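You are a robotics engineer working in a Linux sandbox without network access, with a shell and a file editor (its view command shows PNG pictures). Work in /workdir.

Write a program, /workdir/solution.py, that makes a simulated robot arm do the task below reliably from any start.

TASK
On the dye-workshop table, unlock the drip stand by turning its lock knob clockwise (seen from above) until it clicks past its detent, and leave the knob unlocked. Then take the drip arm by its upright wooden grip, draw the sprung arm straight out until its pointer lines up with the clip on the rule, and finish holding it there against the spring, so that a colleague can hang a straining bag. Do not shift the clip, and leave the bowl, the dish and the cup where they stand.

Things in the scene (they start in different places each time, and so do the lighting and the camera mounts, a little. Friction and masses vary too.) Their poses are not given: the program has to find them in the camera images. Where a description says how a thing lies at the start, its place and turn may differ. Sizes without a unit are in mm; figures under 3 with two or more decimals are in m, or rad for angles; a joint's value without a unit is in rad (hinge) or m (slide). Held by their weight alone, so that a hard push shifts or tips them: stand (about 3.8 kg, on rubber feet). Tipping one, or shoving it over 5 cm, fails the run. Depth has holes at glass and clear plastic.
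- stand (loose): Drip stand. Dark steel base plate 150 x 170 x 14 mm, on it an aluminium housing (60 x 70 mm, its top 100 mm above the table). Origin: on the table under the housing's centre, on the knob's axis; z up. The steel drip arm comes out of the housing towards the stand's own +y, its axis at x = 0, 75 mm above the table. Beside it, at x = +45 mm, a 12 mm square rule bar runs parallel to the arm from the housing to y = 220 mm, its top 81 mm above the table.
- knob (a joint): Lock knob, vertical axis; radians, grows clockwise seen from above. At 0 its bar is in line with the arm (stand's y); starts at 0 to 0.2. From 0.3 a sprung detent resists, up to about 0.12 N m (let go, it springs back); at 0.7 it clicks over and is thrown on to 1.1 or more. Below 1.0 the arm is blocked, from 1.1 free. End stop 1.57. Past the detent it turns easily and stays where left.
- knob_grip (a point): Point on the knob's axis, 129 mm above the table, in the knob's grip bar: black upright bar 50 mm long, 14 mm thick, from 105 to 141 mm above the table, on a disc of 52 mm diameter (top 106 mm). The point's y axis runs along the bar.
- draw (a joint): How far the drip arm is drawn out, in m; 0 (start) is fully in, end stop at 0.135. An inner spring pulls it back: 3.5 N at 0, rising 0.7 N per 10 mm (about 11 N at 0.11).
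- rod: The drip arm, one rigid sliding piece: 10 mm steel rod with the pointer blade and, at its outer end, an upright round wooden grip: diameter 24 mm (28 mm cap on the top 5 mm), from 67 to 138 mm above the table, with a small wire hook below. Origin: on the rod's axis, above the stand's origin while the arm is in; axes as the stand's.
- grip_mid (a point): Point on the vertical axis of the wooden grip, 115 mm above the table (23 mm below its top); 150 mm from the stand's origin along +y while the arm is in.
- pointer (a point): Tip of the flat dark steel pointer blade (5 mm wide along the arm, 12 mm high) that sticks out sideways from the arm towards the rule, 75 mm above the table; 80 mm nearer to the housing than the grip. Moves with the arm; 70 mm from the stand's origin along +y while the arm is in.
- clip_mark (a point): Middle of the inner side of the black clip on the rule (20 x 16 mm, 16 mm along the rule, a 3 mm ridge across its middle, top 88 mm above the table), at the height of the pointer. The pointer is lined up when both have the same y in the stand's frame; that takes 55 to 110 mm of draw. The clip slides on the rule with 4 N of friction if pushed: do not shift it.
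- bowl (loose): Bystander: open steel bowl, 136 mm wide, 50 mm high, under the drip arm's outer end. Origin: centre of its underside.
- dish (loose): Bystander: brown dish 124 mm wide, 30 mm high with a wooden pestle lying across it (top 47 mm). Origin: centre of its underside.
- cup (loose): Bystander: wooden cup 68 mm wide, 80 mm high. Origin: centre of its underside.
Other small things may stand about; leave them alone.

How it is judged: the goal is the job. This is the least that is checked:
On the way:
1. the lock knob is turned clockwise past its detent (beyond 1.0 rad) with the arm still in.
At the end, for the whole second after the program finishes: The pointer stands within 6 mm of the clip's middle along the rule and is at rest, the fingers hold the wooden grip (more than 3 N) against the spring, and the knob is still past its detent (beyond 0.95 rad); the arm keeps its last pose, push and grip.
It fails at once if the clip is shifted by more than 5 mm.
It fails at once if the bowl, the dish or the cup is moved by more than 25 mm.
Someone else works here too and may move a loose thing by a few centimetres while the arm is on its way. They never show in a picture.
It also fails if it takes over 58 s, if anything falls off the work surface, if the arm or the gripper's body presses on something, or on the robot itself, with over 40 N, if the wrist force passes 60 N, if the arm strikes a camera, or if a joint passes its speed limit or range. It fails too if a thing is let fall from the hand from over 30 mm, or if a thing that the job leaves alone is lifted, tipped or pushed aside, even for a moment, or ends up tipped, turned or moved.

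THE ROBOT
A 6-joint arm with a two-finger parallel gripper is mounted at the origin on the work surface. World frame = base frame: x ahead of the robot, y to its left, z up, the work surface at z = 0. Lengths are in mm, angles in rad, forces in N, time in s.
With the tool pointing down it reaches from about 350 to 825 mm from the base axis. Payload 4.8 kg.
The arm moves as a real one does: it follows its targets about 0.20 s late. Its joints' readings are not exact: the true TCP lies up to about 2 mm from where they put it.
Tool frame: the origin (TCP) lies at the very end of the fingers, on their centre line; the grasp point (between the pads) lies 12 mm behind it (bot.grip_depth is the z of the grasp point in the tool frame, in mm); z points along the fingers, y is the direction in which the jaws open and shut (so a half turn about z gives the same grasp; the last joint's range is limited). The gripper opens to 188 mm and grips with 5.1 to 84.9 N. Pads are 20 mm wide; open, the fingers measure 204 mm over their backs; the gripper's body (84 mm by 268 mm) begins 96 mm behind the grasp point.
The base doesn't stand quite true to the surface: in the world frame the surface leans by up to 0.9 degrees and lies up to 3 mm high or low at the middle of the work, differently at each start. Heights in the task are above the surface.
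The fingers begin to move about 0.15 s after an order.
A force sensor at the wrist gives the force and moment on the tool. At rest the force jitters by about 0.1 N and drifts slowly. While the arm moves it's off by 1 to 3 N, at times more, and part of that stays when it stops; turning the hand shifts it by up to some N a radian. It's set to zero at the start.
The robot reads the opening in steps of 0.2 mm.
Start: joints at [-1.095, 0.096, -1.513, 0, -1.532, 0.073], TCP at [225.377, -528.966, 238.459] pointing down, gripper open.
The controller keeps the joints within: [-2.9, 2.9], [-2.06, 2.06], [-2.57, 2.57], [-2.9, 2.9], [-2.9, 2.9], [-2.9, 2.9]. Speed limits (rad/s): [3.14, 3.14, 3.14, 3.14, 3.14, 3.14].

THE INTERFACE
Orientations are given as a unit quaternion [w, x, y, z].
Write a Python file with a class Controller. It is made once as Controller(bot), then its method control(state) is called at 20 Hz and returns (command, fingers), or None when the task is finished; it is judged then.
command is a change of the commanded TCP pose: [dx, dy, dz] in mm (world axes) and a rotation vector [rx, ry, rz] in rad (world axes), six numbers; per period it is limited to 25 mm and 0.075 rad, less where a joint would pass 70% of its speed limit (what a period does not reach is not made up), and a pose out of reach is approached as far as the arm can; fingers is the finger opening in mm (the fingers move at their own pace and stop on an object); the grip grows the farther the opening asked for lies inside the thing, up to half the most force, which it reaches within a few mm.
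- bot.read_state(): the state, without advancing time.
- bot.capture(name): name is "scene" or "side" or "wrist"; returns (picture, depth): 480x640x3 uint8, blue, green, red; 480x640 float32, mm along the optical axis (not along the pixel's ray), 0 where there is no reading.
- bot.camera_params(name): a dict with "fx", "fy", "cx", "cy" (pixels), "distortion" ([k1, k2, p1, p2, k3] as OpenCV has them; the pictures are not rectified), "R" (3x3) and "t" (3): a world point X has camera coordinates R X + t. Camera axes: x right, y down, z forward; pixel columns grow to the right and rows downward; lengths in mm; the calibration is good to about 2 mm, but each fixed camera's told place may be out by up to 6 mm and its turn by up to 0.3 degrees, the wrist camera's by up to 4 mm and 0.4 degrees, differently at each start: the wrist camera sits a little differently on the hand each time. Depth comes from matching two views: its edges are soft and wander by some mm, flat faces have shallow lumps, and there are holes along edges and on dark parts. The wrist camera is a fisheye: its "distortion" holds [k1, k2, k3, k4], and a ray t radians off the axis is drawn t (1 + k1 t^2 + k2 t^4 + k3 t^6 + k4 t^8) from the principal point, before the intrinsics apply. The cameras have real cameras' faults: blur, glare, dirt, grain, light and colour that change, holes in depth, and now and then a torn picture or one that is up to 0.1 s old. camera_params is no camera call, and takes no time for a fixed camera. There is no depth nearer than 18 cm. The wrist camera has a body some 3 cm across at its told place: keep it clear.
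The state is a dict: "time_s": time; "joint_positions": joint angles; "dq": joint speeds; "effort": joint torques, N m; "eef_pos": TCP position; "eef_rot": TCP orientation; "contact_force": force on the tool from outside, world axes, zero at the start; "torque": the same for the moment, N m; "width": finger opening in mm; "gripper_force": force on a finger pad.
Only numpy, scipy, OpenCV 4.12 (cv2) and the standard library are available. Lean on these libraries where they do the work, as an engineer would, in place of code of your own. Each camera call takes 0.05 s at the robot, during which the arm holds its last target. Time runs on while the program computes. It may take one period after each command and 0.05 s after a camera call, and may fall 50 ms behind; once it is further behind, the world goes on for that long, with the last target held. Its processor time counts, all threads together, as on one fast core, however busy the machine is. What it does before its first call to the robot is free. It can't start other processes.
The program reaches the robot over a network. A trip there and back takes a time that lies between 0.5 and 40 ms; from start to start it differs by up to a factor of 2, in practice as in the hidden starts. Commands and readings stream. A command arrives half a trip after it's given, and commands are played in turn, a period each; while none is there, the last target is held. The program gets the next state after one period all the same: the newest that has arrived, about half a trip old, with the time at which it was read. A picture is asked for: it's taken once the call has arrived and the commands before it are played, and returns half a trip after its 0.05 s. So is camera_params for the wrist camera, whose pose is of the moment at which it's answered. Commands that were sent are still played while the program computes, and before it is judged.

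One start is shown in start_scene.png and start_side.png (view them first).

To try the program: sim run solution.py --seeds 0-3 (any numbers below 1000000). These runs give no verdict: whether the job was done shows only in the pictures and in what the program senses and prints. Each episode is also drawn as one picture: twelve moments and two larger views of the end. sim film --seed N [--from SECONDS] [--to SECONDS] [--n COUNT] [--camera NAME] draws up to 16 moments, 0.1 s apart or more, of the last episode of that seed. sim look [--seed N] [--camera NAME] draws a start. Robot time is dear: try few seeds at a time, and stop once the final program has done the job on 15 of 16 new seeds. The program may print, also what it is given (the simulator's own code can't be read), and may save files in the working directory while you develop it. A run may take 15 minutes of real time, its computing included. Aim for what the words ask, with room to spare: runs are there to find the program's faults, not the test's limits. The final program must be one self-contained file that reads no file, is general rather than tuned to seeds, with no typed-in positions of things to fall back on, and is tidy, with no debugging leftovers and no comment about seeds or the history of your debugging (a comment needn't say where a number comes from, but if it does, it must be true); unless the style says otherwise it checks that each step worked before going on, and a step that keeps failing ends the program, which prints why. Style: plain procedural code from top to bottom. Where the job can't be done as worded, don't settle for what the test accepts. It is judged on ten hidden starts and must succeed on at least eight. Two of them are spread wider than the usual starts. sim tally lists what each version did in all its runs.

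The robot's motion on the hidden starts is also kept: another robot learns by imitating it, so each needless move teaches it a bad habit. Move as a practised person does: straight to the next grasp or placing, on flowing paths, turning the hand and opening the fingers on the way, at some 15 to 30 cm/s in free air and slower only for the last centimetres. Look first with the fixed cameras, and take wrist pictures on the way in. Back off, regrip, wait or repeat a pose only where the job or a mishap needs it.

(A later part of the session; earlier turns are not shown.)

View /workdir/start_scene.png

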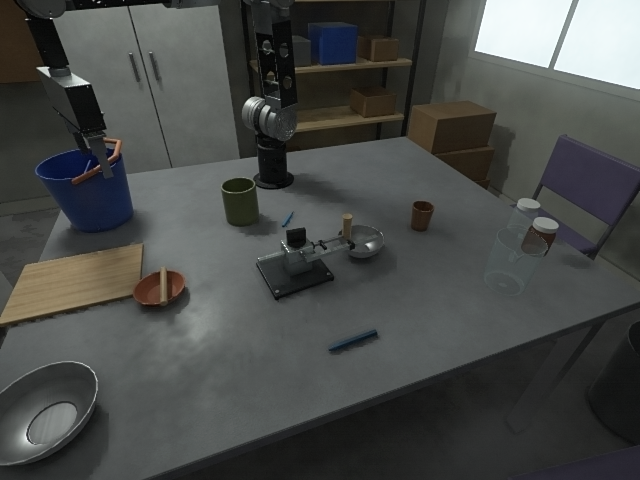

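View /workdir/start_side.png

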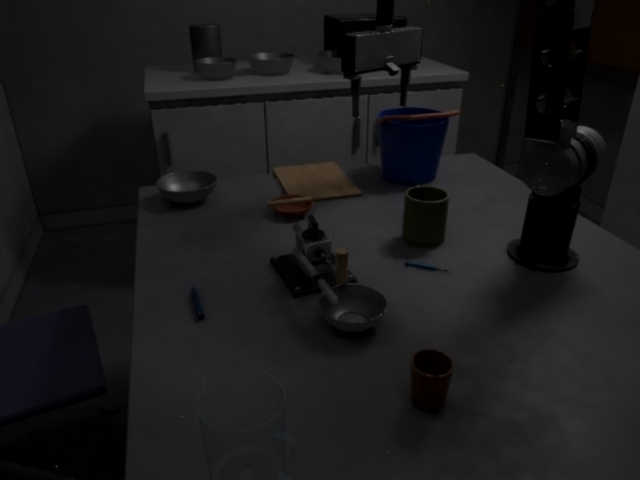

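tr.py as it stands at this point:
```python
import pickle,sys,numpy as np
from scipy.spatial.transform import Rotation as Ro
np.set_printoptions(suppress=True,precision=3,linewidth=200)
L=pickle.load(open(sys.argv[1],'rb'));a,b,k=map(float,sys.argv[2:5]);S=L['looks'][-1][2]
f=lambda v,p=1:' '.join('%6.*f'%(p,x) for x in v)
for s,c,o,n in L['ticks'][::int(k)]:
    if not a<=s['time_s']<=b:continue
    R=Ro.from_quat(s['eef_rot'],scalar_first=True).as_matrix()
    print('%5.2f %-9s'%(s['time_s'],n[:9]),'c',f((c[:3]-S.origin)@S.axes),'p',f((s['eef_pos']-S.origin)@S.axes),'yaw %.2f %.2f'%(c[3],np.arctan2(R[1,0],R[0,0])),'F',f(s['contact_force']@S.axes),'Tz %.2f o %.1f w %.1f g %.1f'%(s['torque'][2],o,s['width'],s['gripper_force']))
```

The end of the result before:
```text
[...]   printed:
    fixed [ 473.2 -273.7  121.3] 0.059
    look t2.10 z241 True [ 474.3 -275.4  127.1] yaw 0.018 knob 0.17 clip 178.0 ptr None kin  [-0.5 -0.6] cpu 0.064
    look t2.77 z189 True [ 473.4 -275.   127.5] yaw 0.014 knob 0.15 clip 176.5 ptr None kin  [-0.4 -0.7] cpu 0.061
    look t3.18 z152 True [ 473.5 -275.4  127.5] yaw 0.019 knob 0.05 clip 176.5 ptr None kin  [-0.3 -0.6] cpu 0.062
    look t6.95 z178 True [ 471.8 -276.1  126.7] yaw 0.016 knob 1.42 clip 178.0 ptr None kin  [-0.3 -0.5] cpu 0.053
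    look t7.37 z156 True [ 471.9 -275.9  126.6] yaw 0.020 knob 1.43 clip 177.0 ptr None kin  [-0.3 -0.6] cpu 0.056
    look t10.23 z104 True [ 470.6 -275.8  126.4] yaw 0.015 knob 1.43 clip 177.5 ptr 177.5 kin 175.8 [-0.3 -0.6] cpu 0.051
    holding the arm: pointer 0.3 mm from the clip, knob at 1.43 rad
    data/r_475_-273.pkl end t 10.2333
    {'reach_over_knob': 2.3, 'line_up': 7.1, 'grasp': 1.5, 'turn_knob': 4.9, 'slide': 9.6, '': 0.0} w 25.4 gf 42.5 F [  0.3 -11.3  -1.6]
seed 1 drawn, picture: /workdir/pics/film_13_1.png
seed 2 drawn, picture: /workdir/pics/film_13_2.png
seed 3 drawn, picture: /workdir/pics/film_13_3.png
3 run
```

```bash
cd /workdir; python3 tr.py data/r_508_-25.pkl 2.4 12.5 1; python3 chk.py data/r_508_-25.pkl data/r_569_-71.pkl data/r_475_-273.pkl
```

View /workdir/a.png

```text
 2.41 reach_ove c  -40.4  -48.0  225.4 p  -92.2  -96.3  235.2 yaw 1.43 1.08 F    0.3    3.6    0.7 Tz 0.06 o 54.0 w 54.1 g 0.0
 2.46 reach_ove c  -31.3  -38.8  221.8 p  -83.0  -87.0  234.4 yaw 1.49 1.15 F   -0.1    3.7    0.1 Tz 0.06 o 54.0 w 54.1 g 0.0
 2.51 line_up   c  -22.9  -29.9  217.9 p  -73.9  -77.8  233.0 yaw 1.56 1.21 F    0.1    5.1    0.8 Tz 0.05 o 54.0 w 54.1 g 0.0
 2.63 line_up   c  -15.7  -21.3  213.7 p  -51.4  -54.8  227.6 yaw 1.62 1.37 F    0.5    4.4    0.1 Tz 0.06 o 54.0 w 54.1 g 0.0
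 2.68 line_up   c   -9.8  -13.2  209.6 p  -43.1  -46.0  225.7 yaw 1.67 1.42 F    0.8    5.9    0.8 Tz 0.07 o 54.0 w 54.1 g 0.0
 2.73 line_up   c   -5.3   -6.1  205.4 p  -36.9  -40.9  223.9 yaw 1.72 1.47 F   -0.5    3.5    1.1 Tz 0.05 o 54.0 w 54.1 g 0.0
 2.78 line_up   c   -2.0   -0.6  201.3 p  -31.6  -35.7  221.3 yaw 1.76 1.51 F   -0.2    4.9    1.3 Tz 0.04 o 54.0 w 54.1 g 0.0
 2.83 line_up   c    0.3    3.0  197.1 p  -26.3  -30.3  218.1 yaw 1.78 1.56 F   -1.2    1.9    0.5 Tz 0.05 o 54.0 w 54.1 g 0.0
 2.88 line_up   c    1.9    4.8  192.9 p  -20.4  -22.7  214.5 yaw 1.80 1.61 F   -0.8    4.9    0.2 Tz 0.05 o 54.0 w 54.1 g 0.0
 2.93 line_up   c    2.7    5.6  188.6 p  -14.8  -15.1  211.1 yaw 1.80 1.66 F   -1.3    4.1    0.6 Tz 0.06 o 54.0 w 54.1 g 0.0
 2.98 line_up   c    2.9    5.7  184.4 p   -9.3   -7.7  208.2 yaw 1.80 1.70 F   -1.2    4.3   -0.5 Tz 0.04 o 54.0 w 54.1 g 0.0
 3.03 line_up   c    3.0    5.7  180.2 p   -4.2   -1.5  205.6 yaw 1.80 1.74 F    1.3    8.9   -0.2 Tz 0.05 o 54.0 w 54.1 g 0.0
 3.08 line_up   c    3.1    5.7  176.0 p   -0.9    0.8  202.4 yaw 1.80 1.76 F   -0.9    3.6    0.1 Tz 0.05 o 54.0 w 54.1 g 0.0
 3.13 line_up   c    3.2    5.7  171.9 p    1.2    3.7  198.1 yaw 1.80 1.78 F   -1.1    4.3    0.9 Tz 0.05 o 54.0 w 54.1 g 0.0
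 3.18 grasp     c    3.2    5.5  167.7 p    2.4    5.3  193.3 yaw 1.80 1.79 F   -0.8    4.4    0.0 Tz 0.05 o 54.0 w 54.1 g 0.0
 3.30 grasp     c    2.9    5.1  163.1 p    3.1    6.5  182.1 yaw 1.80 1.80 F   -1.1    4.2   -0.9 Tz 0.04 o 54.0 w 54.1 g 0.0
 3.35 grasp     c    2.4    4.3  157.7 p    2.9    6.6  178.5 yaw 1.79 1.80 F   -1.4    4.1   -0.5 Tz 0.03 o 54.0 w 54.1 g 0.0
 3.40 grasp     c    1.8    3.3  151.8 p    2.5    6.5  175.4 yaw 1.78 1.80 F   -1.0    3.7    0.6 Tz 0.03 o 54.0 w 54.1 g 0.0
 3.45 grasp     c    1.3    2.6  145.8 p    1.9    6.5  171.8 yaw 1.77 1.80 F   -0.9    4.3    0.8 Tz 0.04 o 54.0 w 54.1 g 0.0
 3.50 grasp     c    1.0    2.1  140.2 p    1.6    6.5  167.6 yaw 1.77 1.80 F   -1.3    4.5   -0.4 Tz 0.03 o 54.0 w 54.1 g 0.0
 3.55 grasp     c    1.0    1.9  135.1 p    1.9    6.4  163.0 yaw 1.77 1.80 F   -0.5    4.8   -0.1 Tz 0.04 o 54.0 w 54.1 g 0.0
 3.60 grasp     c    1.1    1.9  130.2 p    1.9    5.9  157.8 yaw 1.77 1.79 F   -0.8    4.0   -0.6 Tz 0.03 o 54.0 w 54.1 g 0.0
 3.72 grasp     c    1.1    2.0  125.6 p    1.2    4.5  145.5 yaw 1.78 1.78 F   -0.8    4.2   -0.9 Tz 0.05 o 54.0 w 54.1 g 0.0
 3.77 grasp     c    1.1    2.1  121.8 p    1.0    3.9  141.6 yaw 1.79 1.78 F   -1.0    4.9   -0.8 Tz 0.04 o 54.0 w 54.1 g 0.0
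 3.82 grasp     c    1.0    2.2  119.1 p    1.2    3.4  138.2 yaw 1.81 1.78 F   -0.4    4.3   -0.1 Tz 0.04 o 54.0 w 54.1 g 0.0
 3.87 grasp     c    1.0    2.3  117.8 p    1.2    3.0  134.5 yaw 1.81 1.77 F   -1.2    4.3   -0.2 Tz 0.03 o 54.0 w 54.1 g 0.0
 3.92 grasp     c    1.0    2.3  117.4 p    1.1    2.7  130.6 yaw 1.82 1.78 F   -1.3    4.5   -0.7 Tz 0.04 o 54.0 w 54.1 g 0.0
 3.97 grasp     c    1.0    2.3  117.4 p    1.0    2.5  127.0 yaw 1.82 1.79 F   -1.2    4.3   -1.3 Tz 0.05 o 54.0 w 54.1 g 0.0
 4.02 grasp     c    1.0    2.3  117.4 p    0.9    2.4  123.9 yaw 1.82 1.79 F   -1.2    4.6   -0.7 Tz 0.04 o 8.0 w 54.1 g 0.0
 4.07 grasp     c    1.0    2.3  117.4 p    0.8    2.4  121.7 yaw 1.82 1.80 F   -0.6    4.7   -0.5 Tz 0.03 o 8.0 w 54.1 g 0.0
 4.12 grasp     c    1.0    2.3  117.4 p    0.8    2.3  120.1 yaw 1.82 1.81 F   -0.6    4.0   -0.2 Tz 0.03 o 8.0 w 54.1 g 0.0
 4.17 grasp     c    1.0    2.3  117.4 p    0.9    2.3  119.2 yaw 1.82 1.81 F   -1.1    4.3   -0.2 Tz 0.04 o 8.0 w 54.1 g 0.0
 4.22 grasp     c    1.0    2.3  117.4 p    1.0    2.2  118.6 yaw 1.82 1.81 F   -1.1    3.9   -0.3 Tz 0.04 o 8.0 w 51.2 g 0.0
 4.27 grasp     c    1.0    2.3  117.4 p    1.0    2.2  118.2 yaw 1.82 1.81 F   -1.0    4.1   -0.1 Tz 0.04 o 8.0 w 42.6 g 0.0
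 4.32 grasp     c    1.0    2.3  117.4 p    1.0    2.2  118.0 yaw 1.82 1.81 F   -1.0    4.2   -0.0 Tz 0.05 o 8.0 w 31.6 g 0.0
 4.37 grasp     c    1.0    2.3  117.4 p    1.1    2.2  117.8 yaw 1.82 1.82 F   -1.3    4.3   -0.0 Tz 0.03 o 8.0 w 20.0 g 0.0
 4.42 turn_knob c    1.0    2.3  117.4 p    2.3    2.4  117.8 yaw 1.81 1.81 F    1.1    7.4    2.1 Tz 0.02 o 8.0 w 13.7 g 42.2
 4.47 turn_knob c    1.0    2.3  117.4 p    2.3    2.3  117.8 yaw 1.81 1.81 F    0.2    6.0    0.7 Tz 0.04 o 8.0 w 13.7 g 42.2
 4.52 turn_knob c    1.0    2.3  117.4 p    2.3    2.3  117.8 yaw 1.79 1.81 F    0.4    6.1    0.9 Tz 0.04 o 8.0 w 13.7 g 42.2
 4.57 turn_knob c    1.0    2.3  117.4 p    2.3    2.3  117.8 yaw 1.76 1.81 F    0.3    6.3    0.5 Tz 0.03 o 8.0 w 13.7 g 42.2
 4.62 turn_knob c    1.0    2.3  117.4 p    2.3    2.3  117.8 yaw 1.72 1.81 F    0.2    6.2    0.3 Tz 0.05 o 8.0 w 13.7 g 42.2
 4.67 turn_knob c    1.0    2.3  117.4 p    2.3    2.3  117.8 yaw 1.67 1.81 F    0.4    6.2    0.0 Tz 0.06 o 8.0 w 13.7 g 42.2
 4.72 turn_knob c    1.0    2.3  117.4 p    2.3    2.3  117.8 yaw 1.61 1.80 F    0.6    6.4    0.8 Tz 0.06 o 8.0 w 13.7 g 42.2
 4.77 turn_knob c    1.0    2.3  117.4 p    2.3    2.3  117.8 yaw 1.55 1.77 F    0.7    6.6    2.0 Tz 0.06 o 8.0 w 13.7 g 42.2
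 4.82 turn_knob c    1.0    2.3  117.4 p    2.3    2.3  117.8 yaw 1.48 1.75 F    0.8    6.5    1.7 Tz 0.06 o 8.0 w 13.7 g 42.2
 4.87 turn_knob c    1.0    2.3  117.4 p    2.4    2.3  117.8 yaw 1.41 1.71 F    1.0    6.5    1.9 Tz 0.07 o 8.0 w 13.7 g 42.2
 4.92 turn_knob c    1.0    2.3  117.4 p    2.4    2.3  117.8 yaw 1.34 1.66 F    0.5    6.7    1.4 Tz 0.07 o 8.0 w 13.7 g 42.2
 4.97 turn_knob c    1.0    2.3  117.4 p    2.5    2.2  117.8 yaw 1.28 1.61 F    0.7    5.7    1.9 Tz 0.07 o 8.0 w 13.7 g 42.2
 5.02 turn_knob c    1.0    2.3  117.4 p    2.5    2.2  117.8 yaw 1.21 1.55 F    1.2    6.2    2.6 Tz 0.06 o 8.0 w 13.7 g 42.2
 5.07 turn_knob c    1.0    2.3  117.4 p    2.6    2.2  117.8 yaw 1.14 1.49 F    1.0    6.2    1.7 Tz 0.16 o 8.0 w 13.7 g 42.2
 5.12 turn_knob c    1.0    2.3  117.4 p    2.7    2.2  117.8 yaw 1.08 1.43 F    1.6    6.3    1.9 Tz 0.16 o 8.0 w 13.9 g 42.2
 5.17 turn_knob c    1.0    2.3  117.4 p    2.7    2.1  117.8 yaw 1.01 1.36 F    1.6    6.1    2.0 Tz 0.16 o 8.0 w 13.9 g 42.2
 5.22 turn_knob c    1.0    2.3  117.4 p    2.8    2.1  117.8 yaw 0.94 1.30 F    2.1    6.5    1.5 Tz 0.15 o 8.0 w 13.9 g 42.2
 5.27 turn_knob c    1.0    2.3  117.4 p    2.9    2.1  117.8 yaw 0.87 1.23 F    2.3    5.9    1.0 Tz 0.13 o 8.0 w 13.9 g 42.2
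 5.32 turn_knob c    1.0    2.3  117.4 p    2.9    2.0  117.8 yaw 0.81 1.16 F    1.8    5.7    2.0 Tz 0.11 o 8.0 w 13.9 g 42.2
 5.37 turn_knob c    1.0    2.3  117.4 p    3.0    2.0  117.8 yaw 0.74 1.10 F    2.0    5.3    1.6 Tz 0.09 o 8.0 w 13.9 g 42.2
 5.42 turn_knob c    1.0    2.3  117.4 p    3.0    1.9  117.8 yaw 0.67 1.03 F    2.3    4.6    0.8 Tz 0.06 o 8.0 w 13.9 g 42.2
 5.47 turn_knob c    1.0    2.3  117.4 p    3.1    1.8  117.8 yaw 0.61 0.96 F    2.3    4.6    1.4 Tz 0.03 o 8.0 w 13.7 g 42.2
 5.52 turn_knob c    1.0    2.3  117.4 p    3.1    1.8  117.8 yaw 0.55 0.88 F    2.7    4.4    2.0 Tz -0.04 o 8.0 w 13.7 g 42.2
 5.57 turn_knob c    1.0    2.3  117.4 p    3.2    1.7  117.8 yaw 0.50 0.82 F    3.8    3.8    1.8 Tz -0.01 o 8.0 w 13.7 g 42.2
 5.62 turn_knob c    1.0    2.3  117.4 p    3.2    1.7  117.9 yaw 0.46 0.75 F    2.4    4.1    1.1 Tz -0.01 o 8.0 w 13.7 g 42.2
 5.67 turn_knob c    1.0    2.3  117.4 p    3.2    1.6  117.8 yaw 0.43 0.69 F    2.9    3.2    0.9 Tz 0.06 o 8.0 w 13.7 g 42.2
 5.72 turn_knob c    1.0    2.3  117.4 p    3.3    1.5  117.8 yaw 0.41 0.64 F    2.3    3.4    0.3 Tz 0.06 o 8.0 w 13.7 g 42.2
 5.77 turn_knob c    1.0    2.3  117.4 p    3.3    1.5  117.8 yaw 0.40 0.58 F    2.9    3.3    0.8 Tz 0.05 o 8.0 w 13.7 g 42.1
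 5.82 turn_knob c    1.0    2.3  117.4 p    3.3    1.4  117.9 yaw 0.40 0.53 F    2.7    3.1    0.4 Tz 0.07 o 8.0 w 13.7 g 42.1
 5.87 turn_knob c    1.0    2.3  117.4 p    3.3    1.4  117.9 yaw 0.40 0.50 F    2.6    3.0    0.2 Tz 0.06 o 8.0 w 13.7 g 42.4
 5.92 line_up   c    1.0    2.3  117.4 p    3.3    1.4  117.8 yaw 0.40 0.47 F    2.7    3.3    1.0 Tz 0.07 o 54.0 w 13.7 g 42.4
 5.97 line_up   c    1.0    2.3  117.4 p    3.3    1.4  117.9 yaw 0.40 0.45 F    2.4    2.8    0.9 Tz 0.07 o 54.0 w 13.7 g 42.4
 6.02 line_up   c    1.0    2.3  118.1 p    3.3    1.3  117.9 yaw 0.40 0.43 F    3.1    2.7    0.7 Tz 0.07 o 54.0 w 13.7 g 42.4
 6.07 line_up   c    0.9    2.3  120.6 p    3.3    1.4  117.9 yaw 0.40 0.42 F    3.5    2.2    1.6 Tz 0.06 o 54.0 w 13.7 g 42.4
 6.12 line_up   c    0.8    2.3  125.7 p    3.5    1.4  117.9 yaw 0.40 0.41 F    1.6    2.9    0.6 Tz 0.07 o 54.0 w 16.6 g 0.0
 6.17 line_up   c    0.7    2.4  133.3 p    2.0    1.7  117.7 yaw 0.40 0.41 F    1.4    3.1   -0.1 Tz 0.04 o 54.0 w 25.2 g 0.0
 6.22 line_up   c    0.5    2.4  142.7 p    0.3    2.1  117.7 yaw 0.40 0.41 F    1.3    3.3    0.8 Tz 0.04 o 54.0 w 36.2 g 0.0
 6.27 line_up   c    0.3    2.9  152.8 p   -1.5    2.5  117.6 yaw 0.40 0.40 F    1.1    3.1   -0.2 Tz 0.05 o 54.0 w 46.8 g 0.0
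 6.32 line_up   c    0.1    4.8  162.2 p   -3.5    3.0  118.7 yaw 0.40 0.40 F    1.1    3.4   -2.4 Tz 0.05 o 54.0 w 51.6 g 0.0
 6.37 line_up   c   -0.0    8.7  169.8 p   -4.8    3.3  123.2 yaw 0.40 0.40 F   -0.9    3.5   -2.3 Tz 0.04 o 54.0 w 53.0 g 0.0
 6.42 line_up   c   -0.1   15.0  174.8 p   -3.6    3.0  130.7 yaw 0.39 0.40 F    1.9    3.4   -0.7 Tz 0.06 o 54.0 w 53.7 g 0.0
 6.47 line_up   c   -0.1   23.6  177.3 p   -2.5    2.7  139.7 yaw 0.38 0.40 F    1.7    2.5   -0.7 Tz 0.04 o 54.0 w 53.9 g 0.0
 6.52 line_up   c   -0.0   34.3  178.0 p   -1.8    2.8  148.8 yaw 0.37 0.39 F    1.4    2.4    0.4 Tz 0.06 o 54.0 w 53.9 g 0.0
 6.57 line_up   c    0.0   46.3  177.9 p   -1.5    3.3  157.0 yaw 0.36 0.39 F    1.5    2.9    0.8 Tz 0.05 o 54.0 w 54.1 g 0.0
 6.62 line_up   c    0.1   58.8  177.9 p   -1.8    4.9  163.9 yaw 0.34 0.38 F    0.5   -0.9    0.6 Tz 0.05 o 54.0 w 54.1 g 0.0
 6.67 line_up   c    0.2   71.3  177.8 p   -0.9   13.6  168.7 yaw 0.33 0.37 F    1.9    6.9    1.1 Tz 0.03 o 54.0 w 54.1 g 0.0
 6.72 line_up   c    0.2   83.8  177.8 p   -0.7   22.2  171.9 yaw 0.32 0.37 F    0.5    1.4   -0.0 Tz 0.04 o 54.0 w 54.1 g 0.0
 6.77 line_up   c    0.3   96.3  177.7 p   -0.4   31.2  175.3 yaw 0.31 0.36 F    0.1    1.0    0.6 Tz 0.04 o 54.0 w 54.1 g 0.0
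 6.82 line_up   c    0.4  108.8  177.7 p    1.3   41.6  178.2 yaw 0.29 0.35 F    1.7    3.3   -0.6 Tz 0.06 o 54.0 w 54.1 g 0.0
 6.87 line_up   c    0.4  120.9  177.6 p    2.3   53.0  179.5 yaw 0.28 0.33 F    2.6    2.9    0.3 Tz 0.05 o 54.0 w 54.1 g 0.0
 6.92 line_up   c    0.5  131.5  177.6 p    2.4   64.7  180.1 yaw 0.27 0.32 F    0.8    3.1   -0.2 Tz 0.05 o 54.0 w 54.1 g 0.0
 6.97 line_up   c    0.5  140.2  177.6 p    2.3   76.9  180.4 yaw 0.26 0.31 F    0.8    3.5    0.6 Tz 0.05 o 54.0 w 54.1 g 0.0
 7.02 line_up   c    0.6  146.4  177.4 p    2.4   89.0  180.6 yaw 0.26 0.30 F    1.3    2.4   -0.3 Tz 0.04 o 54.0 w 54.1 g 0.0
 7.07 line_up   c    0.6  150.3  177.1 p    2.6  100.9  180.7 yaw 0.25 0.29 F    1.4    2.0    0.2 Tz 0.05 o 54.0 w 54.1 g 0.0
 7.12 line_up   c    0.6  152.1  176.3 p    2.8  112.6  180.7 yaw 0.25 0.28 F    1.2    4.1    0.7 Tz 0.05 o 54.0 w 54.1 g 0.0
 7.17 line_up   c    0.6  152.6  175.0 p    2.9  124.1  180.7 yaw 0.25 0.27 F    1.4    3.7   -0.4 Tz 0.04 o 54.0 w 54.1 g 0.0
 7.22 line_up   c    0.7  152.6  173.3 p    3.0  133.5  180.6 yaw 0.25 0.26 F    1.9    5.8   -0.4 Tz 0.04 o 54.0 w 54.1 g 0.0
 7.27 line_up   c    0.7  152.6  171.2 p    2.6  138.9  180.3 yaw 0.25 0.26 F    1.1    1.9    0.1 Tz 0.03 o 54.0 w 54.1 g 0.0
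 7.32 line_up   c    0.8  152.6  168.8 p    2.2  144.0  179.6 yaw 0.25 0.25 F    1.3    4.9    0.6 Tz 0.04 o 54.0 w 54.1 g 0.0
 7.37 grasp     c    0.7  152.4  165.8 p    1.4  146.6  178.4 yaw 0.25 0.25 F    0.8    1.8    1.1 Tz 0.04 o 54.0 w 54.1 g 0.0
 7.48 grasp     c    0.5  152.0  161.5 p    1.0  150.3  174.3 yaw 0.25 0.25 F    1.5    3.0    0.2 Tz 0.05 o 54.0 w 54.1 g 0.0
 7.53 grasp     c    0.2  151.3  155.8 p    0.9  151.0  172.8 yaw 0.25 0.25 F    1.2    2.7    0.0 Tz 0.05 o 54.0 w 54.1 g 0.0
 7.58 grasp     c   -0.1  150.7  148.8 p    1.0  151.5  171.3 yaw 0.26 0.25 F    1.5    2.8    0.6 Tz 0.06 o 54.0 w 54.1 g 0.0
 7.63 grasp     c   -0.2  150.2  141.3 p    1.1  151.6  169.1 yaw 0.26 0.25 F    1.7    2.4    0.6 Tz 0.05 o 54.0 w 54.1 g 0.0
 7.68 grasp     c   -0.1  150.1  134.1 p    1.0  151.6  166.2 yaw 0.26 0.25 F    1.5    1.9    1.1 Tz 0.04 o 54.0 w 54.1 g 0.0
 7.73 grasp     c   -0.0  150.1  127.2 p    1.0  151.6  162.0 yaw 0.26 0.25 F    1.4    2.5    1.8 Tz 0.05 o 54.0 w 54.1 g 0.0
 7.78 grasp     c    0.1  150.1  120.7 p    0.8  151.5  156.3 yaw 0.26 0.25 F    1.0    1.8    1.1 Tz 0.05 o 54.0 w 54.1 g 0.0
 7.90 grasp     c    0.2  150.1  114.4 p    0.0  151.4  141.1 yaw 0.26 0.26 F    1.2    2.8   -0.7 Tz 0.06 o 54.0 w 54.1 g 0.0
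 7.95 grasp     c    0.3  150.1  109.2 p   -0.2  151.3  136.0 yaw 0.26 0.26 F    2.0    2.2    0.4 Tz 0.05 o 54.0 w 54.1 g 0.0
 8.00 grasp     c    0.3  150.2  105.6 p    0.2  151.3  131.5 yaw 0.26 0.26 F    1.4    3.0    0.8 Tz 0.04 o 54.0 w 54.1 g 0.0
 8.05 grasp     c    0.3  150.2  103.7 p    0.4  151.3  126.5 yaw 0.26 0.26 F    1.0    3.4   -0.2 Tz 0.06 o 54.0 w 54.1 g 0.0
 8.10 grasp     c    0.3  150.2  103.2 p    0.3  151.3  121.2 yaw 0.26 0.26 F    1.1    2.7    0.2 Tz 0.05 o 54.0 w 54.1 g 0.0
 8.15 grasp     c    0.3  150.2  103.2 p    0.2  151.2  116.2 yaw 0.26 0.26 F    1.7    2.4   -0.1 Tz 0.06 o 54.0 w 54.1 g 0.0
 8.20 grasp     c    0.3  150.2  103.2 p    0.1  151.2  112.1 yaw 0.26 0.26 F    1.6    3.7   -0.9 Tz 0.06 o 18.0 w 54.1 g 0.0
 8.25 grasp     c    0.3  150.2  103.2 p    0.1  150.9  109.0 yaw 0.26 0.26 F    0.8    2.9   -0.5 Tz 0.06 o 18.0 w 54.1 g 0.0
 8.30 grasp     c    0.3  150.2  103.2 p    0.2  150.8  106.9 yaw 0.26 0.26 F    1.2    2.7    0.1 Tz 0.05 o 18.0 w 54.1 g 0.0
 8.35 grasp     c    0.3  150.2  103.2 p    0.3  150.6  105.6 yaw 0.26 0.26 F    1.2    2.5   -0.2 Tz 0.04 o 18.0 w 54.1 g 0.0
 8.40 grasp     c    0.3  150.2  103.2 p    0.3  150.5  104.8 yaw 0.26 0.26 F    1.6    2.6    0.1 Tz 0.04 o 18.0 w 51.2 g 0.0
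 8.45 grasp     c    0.3  150.2  103.2 p    0.4  150.4  104.3 yaw 0.26 0.26 F    1.6    2.7   -0.3 Tz 0.05 o 18.0 w 42.6 g 0.0
 8.50 grasp     c    0.3  150.2  103.2 p    0.4  150.3  104.0 yaw 0.26 0.26 F    1.5    2.7    0.2 Tz 0.06 o 18.0 w 31.6 g 0.0
 8.55 slide     c    0.3  150.3  103.4 p    0.4  150.6  103.8 yaw 0.26 0.26 F    1.1    4.5    1.1 Tz 0.05 o 18.0 w 25.6 g 42.5
 8.60 slide     c    0.3  150.9  103.5 p    0.5  150.6  103.8 yaw 0.26 0.26 F    1.0    4.8    1.5 Tz 0.05 o 18.0 w 25.4 g 42.5
 8.65 slide     c    0.3  152.0  103.6 p    0.5  150.6  103.8 yaw 0.26 0.26 F    0.8    4.8    1.6 Tz 0.03 o 18.0 w 25.4 g 42.5
 8.70 slide     c    0.3  153.8  103.8 p    0.5  150.6  103.8 yaw 0.26 0.26 F    0.8    4.8    1.6 Tz 0.04 o 18.0 w 25.4 g 42.4
 8.75 slide     c    0.3  156.5  103.9 p    0.5  150.6  103.8 yaw 0.26 0.26 F    0.9    4.8    1.6 Tz 0.05 o 18.0 w 25.4 g 42.4
 8.80 slide     c    0.3  160.1  104.1 p    0.5  150.6  103.8 yaw 0.26 0.26 F    0.7    4.9    1.4 Tz 0.06 o 18.0 w 25.4 g 42.4
 8.85 slide     c    0.3  164.5  104.2 p    0.5  150.6  103.9 yaw 0.26 0.26 F    0.9    3.6    1.3 Tz 0.06 o 18.0 w 25.4 g 42.4
 8.90 slide     c    0.3  169.8  104.3 p    0.5  150.7  103.8 yaw 0.26 0.26 F    1.1    1.0    0.8 Tz 0.06 o 18.0 w 25.4 g 42.5
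 8.95 slide     c    0.3  175.8  104.4 p    0.5  150.7  103.8 yaw 0.26 0.26 F    0.9    2.8    0.9 Tz 0.17 o 18.0 w 25.4 g 42.5
 9.00 slide     c    0.2  182.4  104.4 p    0.5  150.7  103.9 yaw 0.26 0.26 F    1.0   -2.2   -1.6 Tz 0.10 o 18.0 w 25.4 g 42.5
 9.05 slide     c    0.2  188.8  104.4 p    0.5  153.3  103.9 yaw 0.26 0.26 F    1.6   -3.9   -1.8 Tz 0.11 o 18.0 w 25.4 g 42.5
 9.10 slide     c    0.2  194.5  104.4 p    0.4  158.3  103.8 yaw 0.26 0.26 F    0.3   -2.4   -1.5 Tz 0.09 o 18.0 w 25.4 g 42.5
 9.15 slide     c    0.2  200.0  104.6 p    0.4  163.5  103.7 yaw 0.26 0.26 F    0.6   -3.5    1.7 Tz 0.07 o 18.0 w 25.4 g 42.4
 9.20 slide     c    0.2  205.3  104.8 p    0.3  169.3  103.6 yaw 0.26 0.26 F    1.1   -2.7    3.5 Tz 0.05 o 18.0 w 25.4 g 42.4
 9.25 slide     c    0.2  210.6  105.2 p    0.2  174.9  103.5 yaw 0.26 0.26 F    1.6   -3.3    5.1 Tz 0.05 o 18.0 w 25.4 g 42.4
 9.30 slide     c    0.1  215.9  105.6 p    0.1  180.5  103.4 yaw 0.26 0.26 F    2.7   -3.4    6.4 Tz 0.07 o 18.0 w 25.4 g 42.4
 9.35 slide     c    0.1  220.8  105.9 p    0.1  186.1  103.4 yaw 0.26 0.26 F    1.8   -4.3    6.1 Tz 0.04 o 18.0 w 25.4 g 42.4
 9.40 slide     c    0.1  225.1  106.2 p    0.1  191.5  103.4 yaw 0.26 0.26 F    1.6   -4.0    4.9 Tz 0.07 o 18.0 w 25.4 g 42.4
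 9.45 slide     c    0.1  228.7  106.6 p    0.0  196.8  103.4 yaw 0.26 0.26 F    1.6   -4.5    4.9 Tz 0.06 o 18.0 w 25.4 g 42.4
 9.50 slide     c    0.1  231.5  106.8 p   -0.0  202.0  103.4 yaw 0.26 0.26 F    1.3   -5.1    4.2 Tz 0.06 o 18.0 w 25.4 g 42.4
 9.55 slide     c    0.1  233.5  107.1 p   -0.1  206.9  103.4 yaw 0.26 0.26 F    2.4   -4.9    3.3 Tz 0.07 o 18.0 w 25.4 g 42.4
 9.60 slide     c    0.1  234.8  107.3 p   -0.1  211.4  103.5 yaw 0.26 0.26 F    2.4   -5.0    2.3 Tz 0.06 o 18.0 w 25.4 g 42.4
 9.65 slide     c    0.1  235.6  107.4 p   -0.2  215.4  103.5 yaw 0.26 0.26 F    3.1   -6.0    1.2 Tz 0.06 o 18.0 w 25.4 g 42.5
 9.70 slide     c    0.1  236.0  107.5 p   -0.3  218.9  103.5 yaw 0.26 0.26 F    3.5   -5.7    0.4 Tz 0.07 o 18.0 w 25.4 g 42.5
 9.75 slide     c    0.1  236.4  107.5 p   -0.3  221.6  103.6 yaw 0.26 0.26 F    3.4   -5.7   -0.2 Tz 0.09 o 18.0 w 25.4 g 42.5
 9.80 slide     c    0.1  236.7  107.6 p   -0.4  223.8  103.6 yaw 0.26 0.26 F    3.3   -6.3   -0.8 Tz 0.07 o 18.0 w 25.4 g 42.5
 9.85 slide     c    0.1  237.0  107.5 p   -0.4  225.4  103.6 yaw 0.26 0.26 F    3.6   -6.3   -1.6 Tz 0.07 o 18.0 w 25.4 g 42.5
 9.90 slide     c    0.1  237.2  107.5 p   -0.4  226.6  103.6 yaw 0.26 0.26 F    3.5   -6.1   -2.3 Tz 0.10 o 18.0 w 25.4 g 42.5
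 9.95 slide     c    0.1  237.4  107.4 p   -0.4  227.5  103.6 yaw 0.26 0.26 F    3.7   -6.5   -2.6 Tz 0.08 o 18.0 w 25.4 g 42.5
10.00 slide     c    0.1  237.6  107.4 p   -0.4  228.2  103.6 yaw 0.26 0.26 F    4.0   -6.5   -2.7 Tz 0.10 o 18.0 w 25.4 g 42.5
10.05 slide     c    0.2  237.7  107.3 p   -0.4  228.7  103.6 yaw 0.26 0.26 F    4.3   -6.6   -2.2 Tz 0.09 o 18.0 w 25.4 g 42.5
10.10 slide     c    0.2  237.8  107.3 p   -0.4  229.1  103.6 yaw 0.26 0.26 F    4.1   -6.7   -2.4 Tz 0.08 o 18.0 w 25.4 g 42.4
10.15 slide     c    0.2  237.9  107.2 p   -0.4  229.3  103.6 yaw 0.26 0.26 F    4.0   -6.6   -2.0 Tz 0.06 o 18.0 w 25.4 g 42.5
10.20 slide     c    0.2  238.0  107.2 p   -0.4  229.4  103.6 yaw 0.26 0.26 F    4.1   -6.9   -1.8 Tz 0.08 o 18.0 w 25.4 g 42.5
10.25 slide     c    0.3  238.1  107.2 p   -0.4  229.6  103.6 yaw 0.26 0.26 F    3.9   -6.8   -2.0 Tz 0.09 o 18.0 w 25.4 g 42.5
10.30 slide     c    0.3  238.2  107.2 p   -0.4  229.8  103.6 yaw 0.26 0.26 F    4.0   -6.9   -1.9 Tz 0.06 o 18.0 w 25.4 g 42.5
10.35 slide     c    0.3  238.2  107.1 p   -0.4  229.9  103.6 yaw 0.26 0.26 F    3.8   -6.9   -1.6 Tz 0.08 o 18.0 w 25.4 g 42.5
10.40 slide     c    0.3  238.3  107.1 p   -0.4  230.0  103.6 yaw 0.26 0.26 F    4.0   -6.8   -1.6 Tz 0.08 o 18.0 w 25.4 g 42.5
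10.45           c    0.3  238.3  107.1 p   -0.4  230.1  103.6 yaw 0.26 0.26 F    4.0   -6.7   -1.3 Tz 0.07 o 18.0 w 25.4 g 42.5
data/r_508_-25.pkl rule rise far-near [ 1.31 -0.45 -0.56 -0.5  -0.16 -0.19] 151.0
data/r_569_-71.pkl rule rise far-near [-0.45  0.02 -0.04 -0.73 -0.14 -0.45] 172.0
data/r_475_-273.pkl rule rise far-near [-0.24  0.13 -0.42  0.08 -0.22  0.1 ] 177.5
```

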